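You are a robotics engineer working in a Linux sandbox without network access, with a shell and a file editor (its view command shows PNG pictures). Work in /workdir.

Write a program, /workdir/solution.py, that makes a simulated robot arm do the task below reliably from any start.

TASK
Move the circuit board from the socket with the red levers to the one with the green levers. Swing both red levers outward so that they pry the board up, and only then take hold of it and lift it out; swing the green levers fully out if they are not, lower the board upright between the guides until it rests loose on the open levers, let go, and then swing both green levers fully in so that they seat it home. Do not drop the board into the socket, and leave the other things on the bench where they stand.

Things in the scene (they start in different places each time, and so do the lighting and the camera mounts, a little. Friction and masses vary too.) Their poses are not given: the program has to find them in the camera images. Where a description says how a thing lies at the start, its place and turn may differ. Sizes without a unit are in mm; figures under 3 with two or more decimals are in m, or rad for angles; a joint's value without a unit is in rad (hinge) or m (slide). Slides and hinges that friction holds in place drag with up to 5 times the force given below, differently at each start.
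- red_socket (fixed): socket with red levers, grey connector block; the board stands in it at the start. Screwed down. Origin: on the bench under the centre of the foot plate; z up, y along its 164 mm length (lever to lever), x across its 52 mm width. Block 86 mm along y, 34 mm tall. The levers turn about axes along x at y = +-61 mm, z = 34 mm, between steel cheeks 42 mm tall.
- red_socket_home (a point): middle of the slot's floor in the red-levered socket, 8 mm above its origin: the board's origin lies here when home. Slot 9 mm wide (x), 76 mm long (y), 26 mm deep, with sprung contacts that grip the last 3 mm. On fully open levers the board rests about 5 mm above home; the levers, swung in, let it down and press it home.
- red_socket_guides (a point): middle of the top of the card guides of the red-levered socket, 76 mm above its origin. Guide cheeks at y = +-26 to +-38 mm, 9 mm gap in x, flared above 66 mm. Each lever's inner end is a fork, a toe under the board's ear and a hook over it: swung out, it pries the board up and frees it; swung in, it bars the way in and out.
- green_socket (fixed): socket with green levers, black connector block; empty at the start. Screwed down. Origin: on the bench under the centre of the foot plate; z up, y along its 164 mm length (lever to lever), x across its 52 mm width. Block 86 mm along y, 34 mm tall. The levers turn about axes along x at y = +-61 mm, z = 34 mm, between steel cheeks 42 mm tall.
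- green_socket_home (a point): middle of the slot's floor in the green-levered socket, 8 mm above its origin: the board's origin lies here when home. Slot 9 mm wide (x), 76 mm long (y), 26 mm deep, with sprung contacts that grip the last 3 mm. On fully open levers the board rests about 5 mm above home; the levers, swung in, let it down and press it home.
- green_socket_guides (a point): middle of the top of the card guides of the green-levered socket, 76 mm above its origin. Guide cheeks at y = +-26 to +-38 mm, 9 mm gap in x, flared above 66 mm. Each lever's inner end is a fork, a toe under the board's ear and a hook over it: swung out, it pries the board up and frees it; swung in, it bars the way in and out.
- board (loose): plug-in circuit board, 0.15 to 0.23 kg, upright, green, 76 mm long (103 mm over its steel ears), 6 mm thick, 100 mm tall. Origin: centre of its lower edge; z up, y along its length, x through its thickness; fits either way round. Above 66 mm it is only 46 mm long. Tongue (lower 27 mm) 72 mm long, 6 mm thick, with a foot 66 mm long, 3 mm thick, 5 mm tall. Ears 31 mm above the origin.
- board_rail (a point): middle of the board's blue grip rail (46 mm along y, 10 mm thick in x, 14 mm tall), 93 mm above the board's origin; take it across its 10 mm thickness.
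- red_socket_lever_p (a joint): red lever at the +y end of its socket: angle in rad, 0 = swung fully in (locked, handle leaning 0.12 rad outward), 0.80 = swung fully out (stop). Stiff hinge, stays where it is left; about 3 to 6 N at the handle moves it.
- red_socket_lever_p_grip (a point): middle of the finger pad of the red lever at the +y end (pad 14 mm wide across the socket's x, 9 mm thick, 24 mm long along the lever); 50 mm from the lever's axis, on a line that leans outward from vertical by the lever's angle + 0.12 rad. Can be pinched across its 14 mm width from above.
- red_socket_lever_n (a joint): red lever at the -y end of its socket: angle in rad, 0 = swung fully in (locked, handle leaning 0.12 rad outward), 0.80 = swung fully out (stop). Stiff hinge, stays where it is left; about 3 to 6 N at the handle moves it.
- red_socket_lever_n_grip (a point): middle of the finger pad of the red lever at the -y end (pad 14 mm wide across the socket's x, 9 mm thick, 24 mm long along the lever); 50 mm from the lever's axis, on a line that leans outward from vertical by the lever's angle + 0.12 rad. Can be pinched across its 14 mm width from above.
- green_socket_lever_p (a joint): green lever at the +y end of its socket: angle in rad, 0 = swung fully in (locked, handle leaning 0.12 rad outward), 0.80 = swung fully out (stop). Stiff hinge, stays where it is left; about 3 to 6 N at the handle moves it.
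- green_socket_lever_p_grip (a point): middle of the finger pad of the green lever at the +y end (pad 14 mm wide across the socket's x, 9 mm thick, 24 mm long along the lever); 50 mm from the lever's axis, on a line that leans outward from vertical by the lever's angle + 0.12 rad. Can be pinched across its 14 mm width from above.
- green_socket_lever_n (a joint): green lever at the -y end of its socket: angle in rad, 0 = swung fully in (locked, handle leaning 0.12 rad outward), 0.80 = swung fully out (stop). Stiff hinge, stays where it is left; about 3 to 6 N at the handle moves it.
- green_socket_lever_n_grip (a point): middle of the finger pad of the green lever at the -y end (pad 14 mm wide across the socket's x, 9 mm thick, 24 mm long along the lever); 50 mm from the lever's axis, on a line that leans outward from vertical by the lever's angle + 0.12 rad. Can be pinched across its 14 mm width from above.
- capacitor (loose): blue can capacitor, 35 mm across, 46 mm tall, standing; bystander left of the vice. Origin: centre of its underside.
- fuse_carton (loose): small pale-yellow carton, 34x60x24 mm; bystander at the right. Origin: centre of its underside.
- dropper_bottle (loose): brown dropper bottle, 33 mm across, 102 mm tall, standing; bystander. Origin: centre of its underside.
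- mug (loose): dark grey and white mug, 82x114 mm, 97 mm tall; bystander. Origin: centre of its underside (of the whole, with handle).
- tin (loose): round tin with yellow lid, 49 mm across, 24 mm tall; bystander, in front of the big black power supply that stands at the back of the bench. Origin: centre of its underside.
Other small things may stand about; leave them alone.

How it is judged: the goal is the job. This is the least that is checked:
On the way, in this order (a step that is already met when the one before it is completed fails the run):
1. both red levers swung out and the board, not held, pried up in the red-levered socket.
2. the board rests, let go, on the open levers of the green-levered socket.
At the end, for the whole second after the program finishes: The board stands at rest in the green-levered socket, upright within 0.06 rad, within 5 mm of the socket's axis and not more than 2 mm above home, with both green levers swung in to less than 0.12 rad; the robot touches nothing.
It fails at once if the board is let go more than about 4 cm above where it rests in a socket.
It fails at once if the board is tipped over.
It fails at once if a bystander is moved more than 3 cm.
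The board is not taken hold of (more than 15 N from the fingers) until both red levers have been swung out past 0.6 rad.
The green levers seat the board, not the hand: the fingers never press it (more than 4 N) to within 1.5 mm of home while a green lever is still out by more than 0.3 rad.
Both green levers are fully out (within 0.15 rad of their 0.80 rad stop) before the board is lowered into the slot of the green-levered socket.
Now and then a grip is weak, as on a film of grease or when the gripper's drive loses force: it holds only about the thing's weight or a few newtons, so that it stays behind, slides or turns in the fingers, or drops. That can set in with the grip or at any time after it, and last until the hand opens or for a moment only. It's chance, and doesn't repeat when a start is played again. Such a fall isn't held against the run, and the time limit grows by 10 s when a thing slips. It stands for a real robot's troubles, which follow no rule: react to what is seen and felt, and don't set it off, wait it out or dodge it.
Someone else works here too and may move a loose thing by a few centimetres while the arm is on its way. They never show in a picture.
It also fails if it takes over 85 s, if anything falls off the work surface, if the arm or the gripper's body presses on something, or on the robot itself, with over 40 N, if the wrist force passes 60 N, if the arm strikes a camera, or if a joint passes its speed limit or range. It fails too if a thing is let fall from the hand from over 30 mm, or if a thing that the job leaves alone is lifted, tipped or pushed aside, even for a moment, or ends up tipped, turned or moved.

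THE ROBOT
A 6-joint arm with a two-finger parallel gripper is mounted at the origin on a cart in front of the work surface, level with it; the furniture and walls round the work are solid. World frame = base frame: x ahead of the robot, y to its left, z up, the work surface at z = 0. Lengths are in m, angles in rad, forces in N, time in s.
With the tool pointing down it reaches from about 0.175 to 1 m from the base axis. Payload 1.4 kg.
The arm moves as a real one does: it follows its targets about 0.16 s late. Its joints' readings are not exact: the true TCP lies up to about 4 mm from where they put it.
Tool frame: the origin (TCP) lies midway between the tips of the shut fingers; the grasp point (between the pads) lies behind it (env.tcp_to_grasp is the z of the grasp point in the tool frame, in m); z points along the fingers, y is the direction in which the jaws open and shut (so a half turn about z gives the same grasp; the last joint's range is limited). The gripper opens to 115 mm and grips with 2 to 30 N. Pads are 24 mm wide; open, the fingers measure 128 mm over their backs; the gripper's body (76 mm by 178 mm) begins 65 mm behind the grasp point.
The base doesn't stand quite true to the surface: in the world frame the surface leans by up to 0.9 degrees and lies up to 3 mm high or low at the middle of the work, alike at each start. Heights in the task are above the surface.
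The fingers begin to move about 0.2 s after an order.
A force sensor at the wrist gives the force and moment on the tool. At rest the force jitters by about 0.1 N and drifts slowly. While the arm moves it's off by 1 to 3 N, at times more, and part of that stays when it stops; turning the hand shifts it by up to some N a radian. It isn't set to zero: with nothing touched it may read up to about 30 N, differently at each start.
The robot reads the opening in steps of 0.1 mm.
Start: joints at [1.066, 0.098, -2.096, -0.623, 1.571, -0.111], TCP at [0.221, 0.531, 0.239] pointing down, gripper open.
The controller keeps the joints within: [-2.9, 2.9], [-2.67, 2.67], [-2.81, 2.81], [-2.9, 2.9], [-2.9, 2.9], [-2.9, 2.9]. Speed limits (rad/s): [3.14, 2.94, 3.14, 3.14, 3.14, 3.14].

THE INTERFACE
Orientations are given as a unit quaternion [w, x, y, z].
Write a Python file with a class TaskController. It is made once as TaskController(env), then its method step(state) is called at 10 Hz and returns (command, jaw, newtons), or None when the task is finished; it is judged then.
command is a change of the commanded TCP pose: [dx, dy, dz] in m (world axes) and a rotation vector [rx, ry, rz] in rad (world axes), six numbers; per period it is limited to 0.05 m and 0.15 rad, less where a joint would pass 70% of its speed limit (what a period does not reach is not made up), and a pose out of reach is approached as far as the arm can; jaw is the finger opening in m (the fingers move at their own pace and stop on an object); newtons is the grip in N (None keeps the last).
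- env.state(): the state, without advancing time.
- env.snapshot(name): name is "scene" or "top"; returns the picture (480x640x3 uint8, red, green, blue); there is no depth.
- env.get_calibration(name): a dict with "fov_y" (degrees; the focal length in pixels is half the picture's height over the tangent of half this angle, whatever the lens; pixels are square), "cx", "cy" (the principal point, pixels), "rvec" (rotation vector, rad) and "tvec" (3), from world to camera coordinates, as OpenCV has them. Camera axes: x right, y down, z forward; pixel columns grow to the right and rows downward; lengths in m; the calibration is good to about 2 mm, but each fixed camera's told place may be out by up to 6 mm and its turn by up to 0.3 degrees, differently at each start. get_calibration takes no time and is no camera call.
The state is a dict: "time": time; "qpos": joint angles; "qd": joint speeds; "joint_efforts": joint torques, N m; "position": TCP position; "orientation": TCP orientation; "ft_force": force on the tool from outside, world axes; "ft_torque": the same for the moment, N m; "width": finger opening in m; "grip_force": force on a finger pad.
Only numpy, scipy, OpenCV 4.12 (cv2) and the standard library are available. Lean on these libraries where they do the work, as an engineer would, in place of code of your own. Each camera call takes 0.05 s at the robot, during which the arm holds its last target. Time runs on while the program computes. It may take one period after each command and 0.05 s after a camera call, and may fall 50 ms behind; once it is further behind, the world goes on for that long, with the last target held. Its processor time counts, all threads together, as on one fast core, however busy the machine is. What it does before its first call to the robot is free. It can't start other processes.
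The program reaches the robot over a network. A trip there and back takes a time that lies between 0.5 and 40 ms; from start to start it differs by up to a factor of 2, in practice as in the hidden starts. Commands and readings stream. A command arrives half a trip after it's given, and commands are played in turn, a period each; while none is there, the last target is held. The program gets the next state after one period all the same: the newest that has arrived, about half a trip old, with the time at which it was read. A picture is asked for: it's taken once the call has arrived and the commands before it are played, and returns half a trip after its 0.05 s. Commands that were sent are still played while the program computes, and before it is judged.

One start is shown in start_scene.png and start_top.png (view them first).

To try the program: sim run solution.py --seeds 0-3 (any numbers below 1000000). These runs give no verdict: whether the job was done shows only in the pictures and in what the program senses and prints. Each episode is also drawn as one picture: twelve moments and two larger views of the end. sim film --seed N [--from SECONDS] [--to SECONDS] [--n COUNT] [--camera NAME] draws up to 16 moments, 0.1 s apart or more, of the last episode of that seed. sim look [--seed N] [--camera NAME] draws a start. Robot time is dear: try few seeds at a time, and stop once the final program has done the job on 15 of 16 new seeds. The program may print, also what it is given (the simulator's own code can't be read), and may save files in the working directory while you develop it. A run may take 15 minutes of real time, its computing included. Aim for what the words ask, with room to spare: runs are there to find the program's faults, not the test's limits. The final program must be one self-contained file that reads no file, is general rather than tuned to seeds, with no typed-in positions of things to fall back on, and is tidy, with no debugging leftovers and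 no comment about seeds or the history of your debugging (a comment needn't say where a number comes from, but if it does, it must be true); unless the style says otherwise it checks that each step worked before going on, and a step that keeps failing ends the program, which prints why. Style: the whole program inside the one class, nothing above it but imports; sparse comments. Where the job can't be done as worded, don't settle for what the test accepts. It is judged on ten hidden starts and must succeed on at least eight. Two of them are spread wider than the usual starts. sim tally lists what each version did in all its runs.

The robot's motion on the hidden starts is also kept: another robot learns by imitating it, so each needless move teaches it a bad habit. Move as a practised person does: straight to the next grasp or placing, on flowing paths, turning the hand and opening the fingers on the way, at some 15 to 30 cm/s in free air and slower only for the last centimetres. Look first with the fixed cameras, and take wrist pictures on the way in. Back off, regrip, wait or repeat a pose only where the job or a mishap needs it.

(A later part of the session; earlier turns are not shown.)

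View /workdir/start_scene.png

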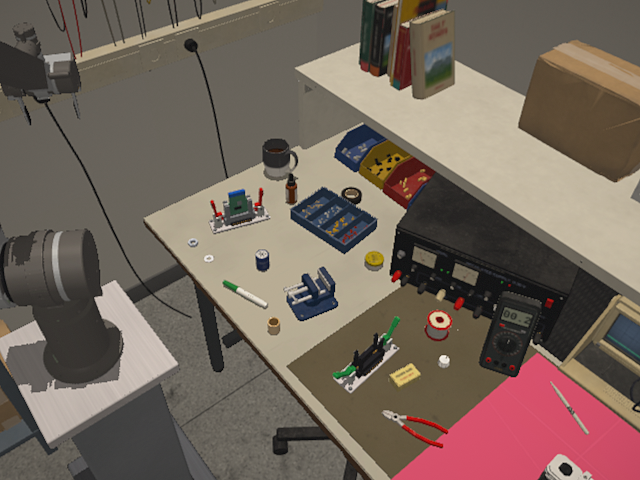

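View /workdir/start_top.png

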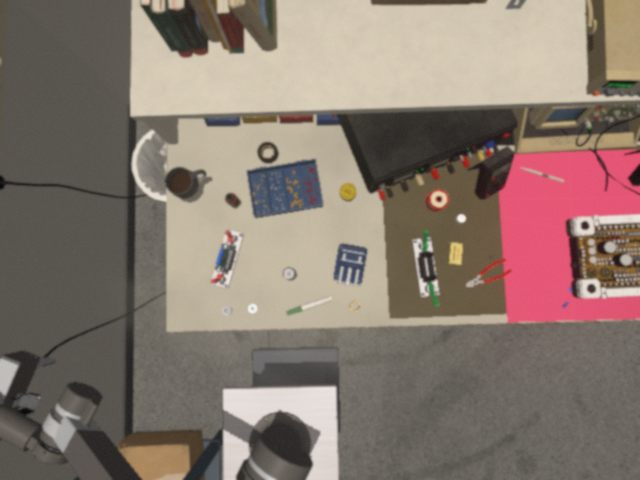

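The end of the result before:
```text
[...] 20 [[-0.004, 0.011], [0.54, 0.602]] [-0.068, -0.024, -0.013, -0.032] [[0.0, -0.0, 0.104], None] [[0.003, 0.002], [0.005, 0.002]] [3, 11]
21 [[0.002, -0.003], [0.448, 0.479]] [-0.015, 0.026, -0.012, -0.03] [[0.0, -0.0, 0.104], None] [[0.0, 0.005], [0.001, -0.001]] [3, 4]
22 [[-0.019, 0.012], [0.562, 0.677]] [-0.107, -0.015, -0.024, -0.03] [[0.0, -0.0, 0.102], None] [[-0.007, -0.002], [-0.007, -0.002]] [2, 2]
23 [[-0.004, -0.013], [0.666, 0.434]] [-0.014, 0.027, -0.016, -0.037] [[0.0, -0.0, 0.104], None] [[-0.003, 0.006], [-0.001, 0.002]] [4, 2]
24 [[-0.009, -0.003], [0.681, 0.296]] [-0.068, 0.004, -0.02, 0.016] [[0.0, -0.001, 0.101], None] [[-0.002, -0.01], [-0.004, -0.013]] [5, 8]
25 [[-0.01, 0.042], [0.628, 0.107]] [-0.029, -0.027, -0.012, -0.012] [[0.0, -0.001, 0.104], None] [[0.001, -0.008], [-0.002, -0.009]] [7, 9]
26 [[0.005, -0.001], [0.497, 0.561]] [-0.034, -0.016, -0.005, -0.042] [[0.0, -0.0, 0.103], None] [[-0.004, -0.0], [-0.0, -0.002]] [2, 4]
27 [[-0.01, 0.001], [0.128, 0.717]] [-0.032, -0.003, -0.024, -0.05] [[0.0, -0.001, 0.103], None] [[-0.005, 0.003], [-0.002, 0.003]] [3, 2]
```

```bash
cd /workdir; cat > solution.py <<'E'
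from types import SimpleNamespace

import cv2
import numpy as np
from scipy.ndimage import map_coordinates
from scipy.spatial.distance import cdist
from scipy.spatial.transform import Rotation, Slerp


class TaskController:
    """Open the green levers, pry the board up with the red ones, carry it over and seat it.

    The cameras place each socket to a few millimetres; pinching its levers then centres the hand on it.
    """

    DT = 0.1
    RED, GREEN, BLUE = range(3)
    BENCH = (0.0088, 0.0088, -0.0058)  # the surface's lean in the base frame: z = a x + b y + c
    PIVOT_Y, PIVOT_Z, LEAN, OUT = 0.061, 0.034, 0.12, 0.80
    PINCH_RADIUS, SWING_RADIUS = 0.052, 0.060  # a pinched lever turns in the fingers about its tip
    HOME, REST, RAIL = 0.008, 0.013, 0.093
    TRAVEL_Z, CARRY_LIFT, HOVER_LIFT = 0.15, 0.115, 0.075
    JAW_OPEN = 0.044
    CROP, FINE = 112, 4
    CORNERS = np.array([[i, j, k] for i in (0, 1) for j in (0, 1) for k in (0, 1)])
    FACES = np.array([[0, 1, 3, 2], [4, 5, 7, 6], [0, 1, 5, 4], [2, 3, 7, 6], [0, 2, 6, 4], [1, 3, 7, 5]])

    def __init__(self, env):
        cv2.setNumThreads(1)
        self.env = env
        self.state = env.state()
        self.pos = np.array(self.state["position"])
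        self.rot = Rotation.from_quat(np.roll(self.state["orientation"], -1))
        self.jaw, self.newtons = 0.052, 10.0
        self.unloaded = np.array(self.state["ft_force"])
        self.plan = self.job()

    def step(self, state):
        self.state = state
        try:
            return next(self.plan, None)
        except RuntimeError as why:
            print("stopped:", why)
            return None

    # The job

    def job(self):
        self.cams = [self.camera("scene"), self.camera("top")]
        red, green = self.red, self.green = self.locate(self.RED), self.locate(self.GREEN)
        yield from self.set_levers(green, self.OUT, lambda watch: self.go(red, self.pad(red, red.far), watch))
        yield from self.set_levers(red, self.OUT, lambda watch: self.go(red, self.rail_grip(self.REST), watch))
        yield from self.transfer()
        yield from self.set_levers(green, 0.0, lambda watch: self.move([self.pos + [0, 0, 0.08]], watch=watch))
        height = self.board_height(green)
        if height is None or height > self.HOME + 0.006:
            raise RuntimeError("the green levers are in, but the board is not seen at home")
        print("board seated")

    def set_levers(self, socket, goal, leave):
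        """Swing both levers to goal, then leave. Each is looked at once the hand no longer hides it."""
        def astray(tolerance=0.13):
            return [side for side in order if np.sign(goal - 0.4) * (goal - socket.angles[side]) > tolerance]

        def check():
            while unchecked:
                self.read_lever(socket, unchecked.pop())
            return bool(astray())

        order = (socket.far, -socket.far) if goal else (-socket.far, socket.far)
        todo, unchecked = astray(0.02), []
        if not todo:
            return
        for _ in range(4):
            for side in todo:
                yield from self.go(socket, self.pad(socket, side))
                yield from self.swing(socket, side, goal)
                check()
                unchecked.append(side)
            cut_short = yield from leave(lambda: self.local(socket)[2] > 0.125 and check())
            if not (cut_short or check()):
                return
            todo = astray()
            print("a lever fell short, swinging it again")
        raise RuntimeError("a lever will not swing " + ("out" if goal else "in"))

    def swing(self, socket, side, goal):
        """Lead a lever along its arc, yielding to sideways loads, until its stop is felt."""
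        start = angle = reached = socket.angles[side]
        way, rate = np.sign(goal - start), 0.0
        if (yield from self.pinch(socket, 0.014)):
            pivot = self.local(socket) - self.arc(side, start, self.SWING_RADIUS)
            aim = self.local(socket, self.pos) - self.arc(side, start, self.SWING_RADIUS)
            drags, across = [], []
            while way * (reached - goal) < 0.2 and way * (angle - goal) < 0.4 and self.state["width"] > 0.011:
                arm = self.local(socket) - pivot
                last, reached = reached, np.arctan2(side * arm[1], arm[2]) - self.LEAN
                ahead = self.arc(side, reached + way * np.pi / 2, 1.0)
                force = (self.state["ft_force"] - self.unloaded) @ socket.R
                load = -force @ ahead
                drag = np.median(drags[-5:]) if len(drags) > 1 else 20.0
                left = way * (goal - reached)
                if (left < 0.1 and load > drag + 4.5) or np.linalg.norm(force) > 42:
                    break
                if way * (reached - last) > 0.01:
                    drags.append(load)
                    across.append(self.local(socket)[0])
                aim += 5e-5 * (force + load * ahead)
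                self.newtons = float(np.clip(10 + 0.7 * load, 14, 30))
                rate = min(rate + 0.3, np.clip(4 * way * (goal - angle) + 0.25, 0.2, 0.9),
                           np.interp(load, [18, 28], [0.9, 0.25]))
                angle += way * rate * self.DT
                yield self.send(self.world(socket, aim + self.arc(side, angle, self.SWING_RADIUS)))
            if across:
                self.recentre(socket, np.median(across))
        socket.angles[side] = np.clip(reached, 0, self.OUT)
        yield from self.release()

    def recentre(self, socket, offset):
        socket.touches += 1
        for each in (self.red, self.green):
            if each is socket or not each.touches:
                each.origin = each.origin + socket.R[:, 0] * offset / socket.touches

    def transfer(self):
        socket, height = self.red, self.REST
        for _ in range(4):
            yield from self.go(socket, self.rail_grip(height))
            placed = (yield from self.carry(socket, height)) and (yield from self.lower())
            yield from self.release()
            yield from self.hold(1)
            for socket in (self.green, self.red):
                height = self.board_height(socket)
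                if height is not None or placed:
                    break
            else:
                raise RuntimeError("the board slipped and stands in neither socket")
            if height is None or height < self.REST + 0.006:
                if socket is self.green:
                    return
                height = self.REST
            print("the board is not on the green levers, taking it again")
        raise RuntimeError("the board could not be set on the green levers")

    def carry(self, socket, height):
        def mishap():
            return not self.holding() or self.state["ft_force"][2] < self.unloaded[2] - 25

        if not (yield from self.pinch(socket, 0.010)):
            return False
        self.newtons = 30.0
        yield from self.hold(1)
        high, hover = (self.rail_grip(self.REST + lift) for lift in (self.CARRY_LIFT, self.HOVER_LIFT))
        route = [self.world(socket, high), self.world(self.green, high), self.world(self.green, hover)]
        return not (yield from self.move(route, self.hand_turn(self.green), mishap, accel=0.5))

    def line_up(self):
        """Look at the board over the green guides and right it. Returns the TCP's place with the board at rest."""
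        socket = self.green
        for _ in range(3):
            yield from self.hold(2)
            tcp, rest = self.local(socket), self.rail_grip(self.REST)
            expected = tcp[2] - rest[2] + self.REST
            score, pitch, y, z = self.held_board(socket, tcp[0], expected)
            if score < 0.6:
                break
            if abs(pitch) < 0.05 and abs(z - expected) < 0.004:
                z = expected
            righting = Rotation.from_rotvec([-pitch if abs(pitch) >= 0.05 else 0, 0, 0])
            rest = [0, 0, self.REST] + righting.apply([0, tcp[1] - y, tcp[2] - z])
            if abs(pitch) < 0.05:
                break
            yield from self.move([self.world(socket, rest + [0, 0, self.HOVER_LIFT])],
                                 Rotation.from_rotvec(-pitch * socket.R[:, 0]) * self.rot)
        return rest

    def lower(self):
        socket = self.green
        rest = yield from self.line_up()
        lift, speed, catches = self.local(socket, self.pos)[2] - rest[2], 0.0, 0
        free = self.wrench(socket)
        while self.holding():
            force, moment = load = self.wrench(socket) - free
            above = self.local(socket)[2] - rest[2]
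            if (force[2] > 2.5 and above < 0.005) or lift < -0.007:
                return True
            if force[2] > 3.5:
                lift, speed, catches = above + 0.003, 0.0, catches + 1
                yield self.send(self.world(socket, rest + [0, 0, lift]))
                if catches > 5:
                    raise RuntimeError("the board keeps catching on the green socket")
                if (self.board_height(socket) or np.inf) < self.REST + 0.004:
                    return True
                # Step away from the end that caught, some 0.27 m below the force sensor.
                rest[1] -= 0.0025 * np.sign(moment[0] - 0.27 * force[1])
                yield from self.move([self.world(socket, rest + [0, 0, lift])])
                yield from self.hold(3)
                continue
            if np.linalg.norm(force) < 1.5:
                free += 0.3 * load
            else:
                rest[:2] += 5e-5 * force[:2]
            speed = min(speed + 0.04, np.interp(lift, [0.003, 0.008, 0.022, 0.045], [0.014, 0.03, 0.03, 0.11]))
            lift -= speed * self.DT
            yield self.send(self.world(socket, rest + [0, 0, lift]))
        return False

    # Hand and arm

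    def holding(self):
        return self.state["width"] > 0.005

    def wrench(self, socket):
        return np.array([self.state["ft_force"], self.state["ft_torque"]]) @ socket.R

    def pinch(self, socket, thickness):
        """Close gently; if one finger lands first, centre the hand by what is left of the opening."""
        self.jaw, self.newtons = 0.0, 4.0
        opening = self.state["width"]
        for _ in range(10):
            if self.state["width"] > opening - 0.002:
                self.unloaded = np.array(self.state["ft_force"])
            elif self.state["grip_force"] > 2 or self.state["width"] < thickness + 0.001:
                break
            yield self.send()
        gap = (self.state["width"] - thickness) / 2
        if gap > 0.0005:
            across = socket.R[:, 0]
            yield from self.move([self.pos + gap * np.sign((self.state["ft_force"] - self.unloaded) @ across) * across])
            yield from self.hold(1)
        return self.state["width"] > thickness - 0.003

    def release(self):
        self.jaw = self.JAW_OPEN
        yield self.send(self.state["position"] if self.holding() else None)

    def send(self, pos=None, rot=None):
        pos, rot = self.pos if pos is None else np.array(pos), self.rot if rot is None else rot
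        command = np.r_[pos - self.pos, (rot * self.rot.inv()).as_rotvec()]
        self.pos, self.rot = pos, rot
        return command, self.jaw, self.newtons

    def hold(self, periods):
        for _ in range(periods):
            yield self.send()

    def go(self, socket, point, watch=None):
        """Along one socket the open fingers straddle board and guides; from elsewhere they come in from above."""
        here = self.local(socket, self.pos)
        if np.linalg.norm(here - point) < 0.001:
            return False
        route = [point]
        if abs(here[0]) > 0.01 or abs(here[1]) > 0.15:
            route.insert(0, np.r_[point[:2], self.TRAVEL_Z])
            if here[2] < self.TRAVEL_Z - 0.01:
                route.insert(0, np.r_[here[:2], self.TRAVEL_Z])
        elif here[1] * point[1] < -0.002:
            route.insert(0, [0, 0, max(0.08, (here[2] + point[2]) / 2)])
        return (yield from self.move([self.world(socket, p) for p in route], self.hand_turn(socket), watch))

    def move(self, route, rot=None, watch=None, accel=0.8):
        """Follow the route, turning the hand on the way. Returns True if watch() cut it short."""
        turn = Slerp([0, 1], Rotation.concatenate([self.rot, self.rot if rot is None else rot]))
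        places, covered = self.path([self.pos] + route, accel)
        for pos, u in zip(places, np.clip((covered - 0.15) / 0.7, 0, 1)):
            if watch and watch():
                return True
            yield self.send(pos, turn(u * u * (3 - 2 * u)))
        return False

    def path(self, points, accel, speed=0.28, blend=0.045):
        """One place per period along a polyline with rounded corners, and the share of the way covered."""
        def at(distances):
            return np.column_stack([np.interp(distances, length, column) for column in curve.T])

        curve, t = [points[0]], np.linspace(0, 1, 80)[:, None]
        for a, b, c in zip(points, points[1:], points[2:]):
            enter, leave = (b + (e - b) * min(0.5, blend / (np.linalg.norm(e - b) + 1e-9)) for e in (a, c))
            curve.append((1 - t) ** 2 * enter + 2 * t * (1 - t) * b + t ** 2 * leave)
        curve = np.vstack(curve + [points[-1]])
        length = np.r_[0, np.cumsum(np.linalg.norm(np.diff(curve, axis=0), axis=1) + 1e-9)]
        s, ds = np.linspace(0, length[-1], 200, retstep=True)
        bend = np.linalg.norm(np.diff(at(s), 2, axis=0), axis=1) / ds ** 2
        limit = np.r_[0, np.minimum(speed ** 2, accel / (bend + 1e-9)), 0]
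        v = np.sqrt((limit + 2 * accel * abs(s[:, None] - s)).min(1))
        times = np.r_[0, np.cumsum(2 * ds / (v[1:] + v[:-1]))]
        s = np.interp(np.linspace(0, times[-1], int(times[-1] / self.DT) + 2)[1:], times, s)
        return at(s), s / length[-1]

    # Geometry

    def on_bench(self, points):
        return points + (points[..., :2] @ self.BENCH[:2] + self.BENCH[2])[..., None] * [0, 0, 1]

    def frame(self, yaw):
        lean = Rotation.from_rotvec([self.BENCH[1], -self.BENCH[0], 0])
        return (lean * Rotation.from_rotvec([0, 0, yaw])).as_matrix()

    @staticmethod
    def world(socket, point):
        return socket.origin + socket.R @ point

    def local(self, socket, point=None):
        return ((self.state["position"] if point is None else point) - socket.origin) @ socket.R

    @staticmethod
    def hand_turn(socket):
        """Fingers down and jaws across the socket, the way round that keeps the last joint mid-range."""
        x, y, z = socket.R.T
        return Rotation.from_matrix(np.column_stack([socket.far * y, socket.far * x, -z]))

    def arc(self, side, angle, radius):
        return radius * np.array([0, side * np.sin(angle + self.LEAN), np.cos(angle + self.LEAN)])

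    def pad(self, socket, side):
        pivot = [0, side * self.PIVOT_Y, self.PIVOT_Z + self.env.tcp_to_grasp]
        return pivot + self.arc(side, socket.angles[side], self.PINCH_RADIUS)

    def rail_grip(self, board_height):
        return np.array([0, 0, board_height + self.RAIL - 0.002 + self.env.tcp_to_grasp])

    # Finding the sockets

    def camera(self, name):
        cal = self.env.get_calibration(name)
        R = cv2.Rodrigues(np.asarray(cal["rvec"], float))[0]
        return SimpleNamespace(R=R, eye=-R.T @ cal["tvec"], centre=np.array([cal["cx"], cal["cy"]]),
                               focal=240 / np.tan(np.radians(cal["fov_y"]) / 2), image=self.env.snapshot(name))

    @staticmethod
    def project(cam, points):
        p = (points - cam.eye) @ cam.R.T
        return p[..., :2] / p[..., 2:] * cam.focal + cam.centre

    @staticmethod
    def tint(image, channel, floor=0.08):
        """From 0 to 1, how clearly one colour channel stands over the other two."""
        image = image.astype(np.float32)
        own, others = image[..., channel], np.maximum(image[..., channel - 1], image[..., channel - 2])
        return np.clip(((own - others) / (own + 30) - floor) / 0.15, 0, 1)

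    def spot(self, colour):
        """Rough place, yaw and lever angles of the best pair of levers of one colour in both pictures."""
        def sample(cam, image, points):
            uv = self.project(cam, self.on_bench(points))
            return map_coordinates(image, [uv[..., 1], uv[..., 0]], order=1)

        def seen(masks, points):
            kernel = np.ones((7, 7), np.uint8)
            return np.all([sample(c, cv2.dilate(m, kernel), points) > 0.4 for c, m in zip(self.cams, masks)], 0)

        masks = [self.tint(cam.image, colour) for cam in self.cams]
        hubs = np.mgrid[0.15:0.9:0.004, -0.75:0.65:0.004, 0.048:0.049].reshape(3, -1).T
        hubs = hubs[seen(masks, hubs)]
        i, j = np.nonzero(np.triu(abs(cdist(hubs, hubs) - 0.126) < 0.002))
        mid, axis = (hubs[i] + hubs[j]) / 2 * [1, 1, 0], hubs[i] - hubs[j]
        if colour == self.RED:
            scene = self.cams[0].image
            has_board = (seen([self.tint(scene, self.BLUE)], mid + [0, 0, self.HOME + self.RAIL])
                         & seen([self.tint(scene, self.GREEN, 0.02)], mid + [0, 0, 0.075]))
            mid, axis = mid[has_board], axis[has_board]
        if not len(mid):
            raise RuntimeError("a socket is not to be seen")
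        axis /= np.linalg.norm(axis, axis=1)[:, None]
        angles, radii = np.linspace(0, self.OUT, 5), np.array([0.012, 0.026, 0.04, 0.054])
        along = np.multiply.outer([1, -1], self.PIVOT_Y + np.outer(np.sin(angles + self.LEAN), radii))
        up = self.PIVOT_Z + np.outer(np.cos(angles + self.LEAN), radii)
        points = mid[:, None, None, None] + along[..., None] * axis[:, None, None, None] + up[..., None] * [0, 0, 1]
        score = 1
        for cam, mask in zip(self.cams, masks):
            ridge = np.maximum(cv2.GaussianBlur(mask, (0, 0), 2) - cv2.GaussianBlur(mask, (0, 0), 8), 0)
            score = score * sample(cam, ridge, points).mean(-1)
        best = score.max(2).prod(1).argmax()
        return self.on_bench(mid[best]), np.r_[np.arctan2(-axis[best, 0], axis[best, 1]), angles[score[best].argmax(1)]]

    def boxes(self, eye, angles, with_board):
        """The socket as boxes in mm, from far to near for the given eye."""
        near_x, near_y = np.where(eye[:2] > 0, 1, -1)
        plate, screw, steel, block, slot, card, rail, lever_p, lever_n = range(9)
        parts = []

        def box(material, x, y, z, turn=np.eye(3), origin=(0, 0, 0)):
            parts.append((material, (x, y, z), turn, origin))

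        def lever(side):
            a = angles[int(side < 0)] + self.LEAN
            turn = [[1, 0, 0], [0, side * np.cos(a), side * np.sin(a)], [0, -np.sin(a), np.cos(a)]]
            box(steel, (-near_x * 6.5, -near_x * 10), (side * 52, side * 70), (9, 42))
            for half, y, z in ((5.2, (-14.6, 1.8), (-9.7, -4.6)), (6, (-15.4, -1), (7.8, 12.7)),
                               (4.5, (-2.6, 2.6), (0, 38)), (6.7, (-4.2, 4.2), (38, 61.7))):
                box(lever_p if side > 0 else lever_n, (-half, half), y, z, turn, (0, side * 61, 34))
            box(steel, (near_x * 6.5, near_x * 10), (side * 52, side * 70), (9, 42))

        def guides(side):
            for end in (-near_y, near_y):
                box(block, (side * 4.5, side * 8.6), (end * 26, end * 38), (32, 66))
                box(block, (side * 8, side * 11.6), (end * 26, end * 38), (66, 76))

        box(plate, (-26, 26), (-82, 82), (0, 9))
        for x in (-1, 1):
            for y in (-1, 1):
                box(screw, (x * 15.5, x * 22), (y * 72, y * 78), (9, 12.5))
        lever(-near_y)
        box(block, (-18, 18), (-43, 43), (9, 32))
        box(slot, (-4.5, 4.5), (-38, 38), (33.9, 34))
        guides(-near_x)
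        if with_board:
            box(card, (-3, 3), (-38, 38), (34, 74))
            box(card, (-3, 3), (-23, 23), (74, 94))
            box(rail, (-5, 5), (-23, 23), (94, 108))
        guides(near_x)
        lever(near_y)
        return map(np.array, zip(*parts))

    def render(self, view, shape):
        """An oversampled crop that labels each pixel by material and face. shape is yaw and both lever angles."""
        R = self.frame(shape[0])
        eye = (view.cam.eye - view.origin) @ R * 1000
        material, span, turn, offset = self.boxes(eye, shape[1:], view.with_board)
        low, high = span.min(2), span.max(2)
        corners = (low[:, None] + self.CORNERS * (high - low)[:, None]) @ turn.transpose(0, 2, 1) + offset[:, None]
        uv = self.project(view.cam, view.origin + corners @ R.T / 1000) + view.shift - view.corner
        uv = np.round(((uv + 0.5) * self.FINE - 0.5) * 16).astype(np.int32)
        eyes = np.einsum("ni,nij->nj", eye - offset, turn)
        labels = np.zeros((self.CROP * self.FINE,) * 2, np.uint8)
        for n, axis in np.argwhere((eyes < low) | (eyes > high)):
            face = self.FACES[2 * axis + (eyes[n, axis] > high[n, axis])]
            cv2.fillConvexPoly(labels, uv[n, face], int(1 + 3 * material[n] + axis), cv2.LINE_8, 4)
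        return labels

    def compare(self, view, shape, steps):
        """Paint the model in the picture's colours. Returns the residual and its slopes by shift and shape."""
        def shrink(fine):
            half = cv2.resize(fine, None, fx=0.5, fy=0.5, interpolation=cv2.INTER_AREA)
            small = cv2.resize(half, (self.CROP,) * 2, interpolation=cv2.INTER_AREA)
            return cv2.GaussianBlur(small.astype(np.float32), (0, 0), view.blur)

        def paint(labels):
            rgba = shrink(table.view(np.uint32).take(labels)[..., None].view(np.uint8))
            return rgba[..., :3] + rgba[..., 3:] / 255 * behind

        x, y = view.corner
        photo = cv2.GaussianBlur(view.cam.image[y:y + self.CROP, x:x + self.CROP].astype(np.float32), (0, 0), 0.6)
        labels = self.render(view, shape)
        ids = np.flatnonzero(cv2.calcHist([labels], [0], None, [256], [0, 256]))
        cover = np.stack([shrink(cv2.compare(labels, int(i), cv2.CMP_EQ)) for i in ids], -1) / 255
        clear = cv2.erode((cover[..., 0] > 0.97).astype(np.float32), None)
        used = cv2.erode(clear, None) == 0
        behind = cv2.GaussianBlur(photo * clear[..., None], (0, 0), 2)
        behind /= cv2.GaussianBlur(clear, (0, 0), 2)[..., None] + 1e-9
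        A = cover[used][:, 1:]
        mean = A.T @ photo[used] / (A.sum(0)[:, None] + 1e-6)
        colours = np.linalg.solve(A.T @ A + 0.3 * np.eye(len(ids) - 1),
                                  A.T @ (photo - cover[..., :1] * behind)[used] + 0.3 * mean)
        table = np.zeros((256, 4), np.uint8)
        table[0, 3], table[ids[1:], :3] = 255, np.clip(colours, 0, 255)
        model = paint(labels)
        columns = [model - photo] + [-g for g in np.gradient(model, axis=(1, 0))]
        columns += [(paint(self.render(view, shape + h)) - paint(self.render(view, shape - h))) / 2 for h in steps]
        columns = np.stack([c[used] for c in columns], -1)
        columns -= 0.6 * columns.mean(1, keepdims=True)  # shadows change brightness more than hue
        columns /= np.sqrt(1 + (columns[..., 0] ** 2).sum(1) / 30 ** 2)[:, None, None]
        columns = columns.reshape(-1, columns.shape[-1]).astype(float)
        return columns[:, 0], columns[:, 1:]

    def locate(self, colour):
        """Fit the socket's model to both pictures, each with its own shift for its camera's error."""
        origin, shape = self.spot(colour)
        middle, steps = origin + [0, 0, 0.045], np.diag([0.012, 0.03, 0.03])
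        views = []
        for cam, blur in zip(self.cams, (0.75, 1.3)):
            corner = np.clip(self.project(cam, middle).astype(int) - self.CROP // 2, 0, np.r_[640, 480] - self.CROP)
            views.append(SimpleNamespace(cam=cam, origin=origin, shift=np.zeros(2), corner=corner, blur=blur,
                                         with_board=colour == self.RED))
        for _ in range(25):
            normal, slope = np.eye(7), np.zeros(7)
            for k, view in enumerate(views):
                residual, J = self.compare(view, shape, steps)
                index = [2 * k, 2 * k + 1, 4, 5, 6]
                normal[np.ix_(index, index)] += J.T @ J
                slope[index] += J.T @ residual
            delta = -1.5 * np.linalg.solve(normal, slope)
            shape = shape + delta[4:] @ steps
            for k, view in enumerate(views):
                view.shift += delta[2 * k:2 * k + 2]
            if abs(delta[:4]).max() < 0.06 and abs(delta[4:]).max() < 0.25:
                break
        places = []
        for cam, view in zip(self.cams, views):
            ray = np.r_[(self.project(cam, middle) + view.shift - cam.centre) / cam.focal, 1] @ cam.R
            places.append(cam.eye + ray * (middle[2] - cam.eye[2]) / ray[2] - middle + origin)
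        R = self.frame(shape[0])
        return SimpleNamespace(colour=colour, origin=np.average(places, 0, (0.35, 0.65)), R=R, view=views[0],
                               far=1 if R[:, 1] @ origin > 0 else -1, touches=0,
                               angles=dict(zip((1, -1), np.clip(shape[1:], 0, self.OUT))))

    # Checking by eye

    def side_view(self, socket, image, y, z, x=0.0):
        """Resample a scene picture at points given in the socket's frame."""
        view = socket.view
        points = np.stack(np.broadcast_arrays(x, y, z), -1)
        uv = self.project(view.cam, view.origin + points @ socket.R.T) + view.shift
        return cv2.remap(image, uv.astype(np.float32), None, cv2.INTER_LINEAR).astype(np.float32)

    def read_lever(self, socket, side):
        """Update a lever's angle from a new picture; if it is hidden, the angle felt by the hand stands."""
        lean, r = np.mgrid[-0.4:1.45:0.01, 0.036:0.057:0.002]
        fan = self.side_view(socket, self.env.snapshot("scene"),
                             side * (self.PIVOT_Y + r * np.sin(lean)), self.PIVOT_Z + r * np.cos(lean))
        whole = self.tint(fan, socket.colour, 0.16).min(1)
        if whole.max() > 0.3:
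            socket.angles[side] = np.clip(np.average(lean[:, 0], weights=whole) - self.LEAN, 0, self.OUT)

    def board_height(self, socket):
        """Height of the board's lower edge in a socket, from its blue rail over green; None if it is not there."""
        z, y = np.mgrid[0.06:0.16:0.001, -0.04:0.0405:0.001]
        flat = self.side_view(socket, self.env.snapshot("scene"), y, z)
        blue = cv2.blur(self.tint(flat, self.BLUE, 0.2), (9, 21))[26:]
        green = cv2.blur(self.tint(flat, self.GREEN, 0.03), (9, 15))[:-26]
        score = (blue * (green > 0.15)).max(1)
        if score.max() < 0.4:
            return None
        return np.average(z[26:, 0], weights=np.maximum(score - 0.8 * score.max(), 0)) - self.RAIL

    def held_board(self, socket, x, height):
        """Match the board's tongue near a height over the socket: score, pitch, and y and z of its origin."""
        def match(pitch):
            y, z = u * np.cos(pitch) - v * np.sin(pitch), height + u * np.sin(pitch) + v * np.cos(pitch)
            red, green, _ = cv2.split(self.side_view(socket, image, y, z, face))
            scores = cv2.matchTemplate(np.clip((green - red) / (green + 20), -0.05, 0.3), pattern,
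                                       cv2.TM_CCOEFF_NORMED, mask=mask)
            _, score, _, (col, row) = cv2.minMaxLoc(np.where(abs(scores) <= 1, scores, 0))
            return score, pitch, y[row + 2, col + 44], z[row + 2, col + 44]

        image = self.env.snapshot("scene")
        up, along = np.mgrid[-2:66, -44:45]
        outline = abs(along) <= np.select([up < 4, up < 9, up < 31], [-1, 33, 36], 25)
        contacts = (abs(along) <= 32) & (up > 10) & (up < 22)
        pattern = cv2.GaussianBlur((outline & ~contacts).astype(np.float32), (0, 0), 1.5)
        mask = ((up < 36) | (abs(along) > 17)).astype(np.float32)
        face = x + 0.002 * np.sign(self.local(socket, socket.view.cam.eye)[0])
        v, u = np.mgrid[-32:76, -74:75] / 1000
        rough = max(map(match, np.linspace(-0.32, 0.32, 9)))[1]
        return max(map(match, rough + np.linspace(-0.045, 0.045, 7)))
E
cat > dev_tail.py <<'E'

import pickle
_Base=TaskController
_r=lambda v,k=1,n=2:None if v is None else np.round(np.array(v,float)*k,n).tolist()
class _Env:
    def __init__(s,env,c): s.e=env;s.c=c;s.tcp_to_grasp=env.tcp_to_grasp;s.state=env.state;s.get_calibration=env.get_calibration
    def snapshot(s,n):
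        im=s.e.snapshot(n);s.c.pics.append(('%.1f'%s.c.state['time'],s.c.state,{n:im}));return im
class TaskController(_Base):
    PROBE=False
    def __init__(s,env):
        s.log=[];s.pics=[];s.key='%.5f'%env.get_calibration('top')['tvec'][1];s.line=[]
        super().__init__(_Env(env,s))
    def say(s,*a): s.line.append(' '.join(map(str,a)))
    def locate(s,c):
        k=super().locate(c);s.say('sock',_r(k.origin[:2],1e3,0),_r(np.arctan2(k.R[1,1]*k.far,k.R[0,1]*k.far)),_r([k.angles[k.far],k.angles[-k.far]]));return k
    def recentre(s,k,o): s.say('x',_r(o,1e3,1));super().recentre(k,o)
    def read_lever(s,k,side):
        a=k.angles[side];super().read_lever(k,side);s.say('lev',_r(a),'hid' if a is k.angles[side] else _r(k.angles[side]))
    def board_height(s,k):
        h=super().board_height(k);s.say('t%.1f h'%s.state['time'],_r(h,1e3,1));return h
    def held_board(s,k,x,h):
        r=super().held_board(k,x,h);s.say('held',_r(r[:2]),_r([r[2],r[3]-h],1e3,1));return r
    def line_up(s):
        r=yield from super().line_up();s.rest=r;s.rest0=r.copy();return r
    def lower(s):
        r=yield from super().lower();k=s.green
        s.say('low',r,_r(s.local(k)-s.rest0,1e3,1))
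        if r and s.PROBE:
            p=s.world(k,s.rest+[0,0,.007]);yield from s.move([p]);yield from s.hold(4);f0=s.wrench(k);ys=[]
            for d in(1,-1):
                for i in range(25):
                    yield s.send(s.pos+d*.0005*k.R[:,1])
                    if -d*(s.wrench(k)-f0)[0,1]>1.2:break
                ys.append(s.local(k)[1]-s.rest0[1]);yield s.send(p);yield from s.hold(3)
            s.say('PROBE',_r(ys,1e3,1),_r(np.mean(ys),1e3,1))
            yield from s.move([s.world(k,s.rest)]);yield from s.hold(2)
        return r
    def job(s):
        yield from super().job()
        s.say('T %.1f'%s.state['time'])
    def step(s,st):
        try: r=super().step(st)
        except Exception:
            import traceback;print(traceback.format_exc());r=None
        g=s.plan;names=[]
        while g is not None and hasattr(g,'gi_code'):
            names.append(g.gi_code.co_name)
            if names[-1]=='swing' and 'load' in g.gi_frame.f_locals: names.append('a %(reached).2f L %(load).1f'%dict(g.gi_frame.f_locals))
            g=g.gi_yieldfrom
        s.log.append((dict(st),s.pos.copy(),s.jaw,s.newtons,'/'.join(names[-2:])))
        if r is None or len(s.log)%20==0:
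            pickle.dump(dict(log=s.log,pics=s.pics if r is None else [],cal={n:s.env.get_calibration(n) for n in('scene','top')},socks=[(k.origin,k.R) for k in (s.red,s.green)] if hasattr(s,'green') else []),open('data/r_%s.pkl'%s.key,'wb'))
        if len(s.log)==1: s.say('key',s.key)
        if r is None or len(s.log)==1 or len(s.line)>9: print(' | '.join(s.line));s.line=[]
        return r
E
cat solution.py dev_tail.py > dev.py; echo "TaskController.PROBE=True" >> dev.py; sim run dev.py --seeds 6,7,9,14,19,20,25,26
```

```text
seed 6: ran (38.7 s, 0.65 s of it while the program computed)
  peaks (forces smoothed over 0.04 s; joint_speed as a share of its limit): {'wrist_N': 32.63, 'joint_speed': 0.23}
  printed:
    sock [480.0, 229.0] -0.09 [0.0, 0.0] | sock [452.0, -363.0] -0.12 [0.42, 0.69] | key 0.55253
    x -2.3 | x 1.4 | lev 0.8 0.74 | lev 0.77 0.76 | x -0.8 | x 0.6 | lev 0.8 0.77 | lev 0.78 0.77 | held [0.92, 0.0] [-4.0, 0.0] | low True [-0.1, -0.3, 1.0]
    board seated
    PROBE [11.7, -0.5] 5.6 | t29.7 h 17.9 | x 0.9 | x -0.8 | lev 0.0 0.0 | lev 0.0 0.0 | t37.3 h 13.7 | T 37.3
seed 7: ran (36.14 s, 0.69 s of it while the program computed)
  peaks (forces smoothed over 0.04 s; joint_speed as a share of its limit): {'wrist_N': 30.67, 'joint_speed': 0.22}
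  printed:
    sock [488.0, -340.0] -0.19 [0.0, 0.0] | sock [560.0, 256.0] 0.22 [0.59, 0.23] | key 0.55583
    x -1.9 | x 0.4 | lev 0.8 0.76 | lev 0.8 0.79 | x -1.1 | x 0.5 | lev 0.8 0.74 | lev 0.79 0.75 | held [0.93, 0.02] [5.0, -0.9] | low True [0.2, -0.7, -0.1]
    board seated
    PROBE [3.7, -1.3] 1.2 | t27.4 h 14.8 | x 0.2 | x -0.4 | lev 0.0 0.0 | lev 0.0 0.0 | t34.8 h 11.2 | T 34.8
seed 9: ran (34.47 s, 0.68 s of it while the program computed)
  peaks (forces smoothed over 0.04 s; joint_speed as a share of its limit): {'wrist_N': 27.49, 'joint_speed': 0.28}
  printed:
    sock [502.0, -335.0] 0.19 [0.01, 0.0] | sock [508.0, 163.0] 0.29 [0.22, 0.63] | key 0.56776
    x -4.7 | x 0.4 | lev 0.78 0.75 | lev 0.76 0.77 | x -0.1 | x 0.4 | lev 0.8 0.72 | lev 0.79 0.74 | held [0.92, 0.02] [2.0, 1.0] | low True [0.0, -0.8, -0.2]
    board seated
    PROBE [3.7, -1.2] 1.2 | t26.4 h 16.7 | x 0.2 | x -0.4 | lev 0.01 0.0 | lev 0.0 0.0 | t33.1 h 10.9 | T 33.1
seed 14: ran (35.4 s, 0.63 s of it while the program computed)
  peaks (forces smoothed over 0.04 s; joint_speed as a share of its limit): {'wrist_N': 29.18, 'joint_speed': 0.23}
  printed:
    sock [510.0, -360.0] 0.25 [0.01, 0.0] | sock [583.0, 220.0] 0.16 [0.75, 0.61] | key 0.58131
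    x -10.4 | x 1.2 | lev 0.8 0.77 | lev 0.78 0.79 | x 1.6 | x 1.0 | lev 0.8 0.73 | lev 0.8 0.74 | held [0.9, 0.02] [4.0, 0.1] | low True [0.2, -0.6, -0.2]
    board seated
    PROBE [3.8, -1.3] 1.2 | t27.2 h 15.7 | x 0.7 | x -0.9 | lev 0.0 0.0 | lev 0.0 0.01 | t34.0 h 10.7 | T 34.0
seed 19: ran (37.15 s, 0.79 s of it while the program computed)
  peaks (forces smoothed over 0.04 s; joint_speed as a share of its limit): {'wrist_N': 30.97, 'joint_speed': 0.24}
  printed:
    sock [487.0, -342.0] -0.31 [0.0, 0.0] | sock [534.0, 223.0] 0.03 [0.47, 0.64] | key 0.57308
    x -5.0 | x 0.7 | lev 0.8 0.78 | lev 0.77 0.79 | x -3.1 | x 1.0 | lev 0.78 0.75 | lev 0.8 0.76 | held [0.96, 0.02] [5.0, -0.9] | low True [0.2, -0.7, -0.1]
    board seated
    PROBE [3.7, -1.4] 1.2 | t27.8 h 14.5 | x 0.3 | x -0.7 | lev 0.0 0.0 | lev 0.0 0.0 | t35.8 h 10.6 | T 35.8
seed 20: ran (35.18 s, 0.62 s of it while the program computed)
  peaks (forces smoothed over 0.04 s; joint_speed as a share of its limit): {'wrist_N': 31.92, 'joint_speed': 0.29}
  printed:
    sock [477.0, -430.0] 0.01 [0.01, 0.0] | sock [527.0, 115.0] 0.34 [0.6, 0.54] | key 0.56438
    x 1.7 | x 0.8 | lev 0.8 0.79 | lev 0.8 0.8 | x 3.2 | x 0.2 | lev 0.79 0.71 | lev 0.78 0.73 | held [0.91, 0.0] [4.0, 0.0] | low True [-0.0, -0.6, -0.3]
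    board seated
    PROBE [3.8, -1.0] 1.4 | t26.5 h 16.8 | x 0.4 | x -0.3 | lev 0.0 0.0 | lev 0.0 0.0 | t33.8 h 12.0 | T 33.8
seed 25: ran (35.97 s, 0.61 s of it while the program computed)
  peaks (forces smoothed over 0.04 s; joint_speed as a share of its limit): {'wrist_N': 26.88, 'joint_speed': 0.25}
  printed:
    sock [506.0, 18.0] -0.09 [0.04, 0.0] | sock [540.0, -376.0] 0.2 [0.11, 0.63] | key 0.55004
    x 0.4 | x 0.7 | lev 0.79 0.71 | lev 0.79 0.77 | x 2.5 | x 0.8 | lev 0.8 0.76 | lev 0.8 0.74 | held [0.79, 0.0] [-1.0, -1.0] | low True [-0.3, -0.4, 1.2]
    board seated
    PROBE [4.3, -0.4] 1.9 | t27.4 h 18.1 | x 0.5 | x -0.4 | lev 0.0 0.0 | lev 0.0 0.0 | t34.6 h 11.2 | T 34.6
seed 26: ran (39.73 s, 0.63 s of it while the program computed)
  peaks (forces smoothed over 0.04 s; joint_speed as a share of its limit): {'wrist_N': 33.1, 'joint_speed': 0.24}
  printed:
    sock [508.0, 118.0] 0.15 [0.0, 0.0] | sock [422.0, -434.0] -0.23 [0.56, 0.5] | key 0.56633
    the board is not on the green levers, taking it again
    x -6.2 | x 1.1 | lev 0.8 0.74 | lev 0.77 0.75 | x -1.2 | x 0.8 | lev 0.78 0.74 | lev 0.8 0.78 | t20.6 h None | t20.6 h 14.2
    board seated
    held [0.92, 0.02] [1.0, -1.0] | low True [-0.0, -0.2, 2.1] | PROBE [3.9, -0.9] 1.5 | t30.6 h 16.1 | x 0.7 | x -0.5 | lev 0.0 0.0 | lev 0.0 0.0 | t38.4 h 11.0 | T 38.4
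seed 6 drawn, picture: /workdir/pics/film_45_6.png
seed 7 drawn, picture: /workdir/pics/film_45_7.png
seed 9 drawn, picture: /workdir/pics/film_45_9.png
seed 14 drawn, picture: /workdir/pics/film_45_14.png
seed 19 drawn, picture: /workdir/pics/film_45_19.png
seed 20 drawn, picture: /workdir/pics/film_45_20.png
seed 25 drawn, picture: /workdir/pics/film_45_25.png
seed 26 drawn, picture: /workdir/pics/film_45_26.png
8 run
```

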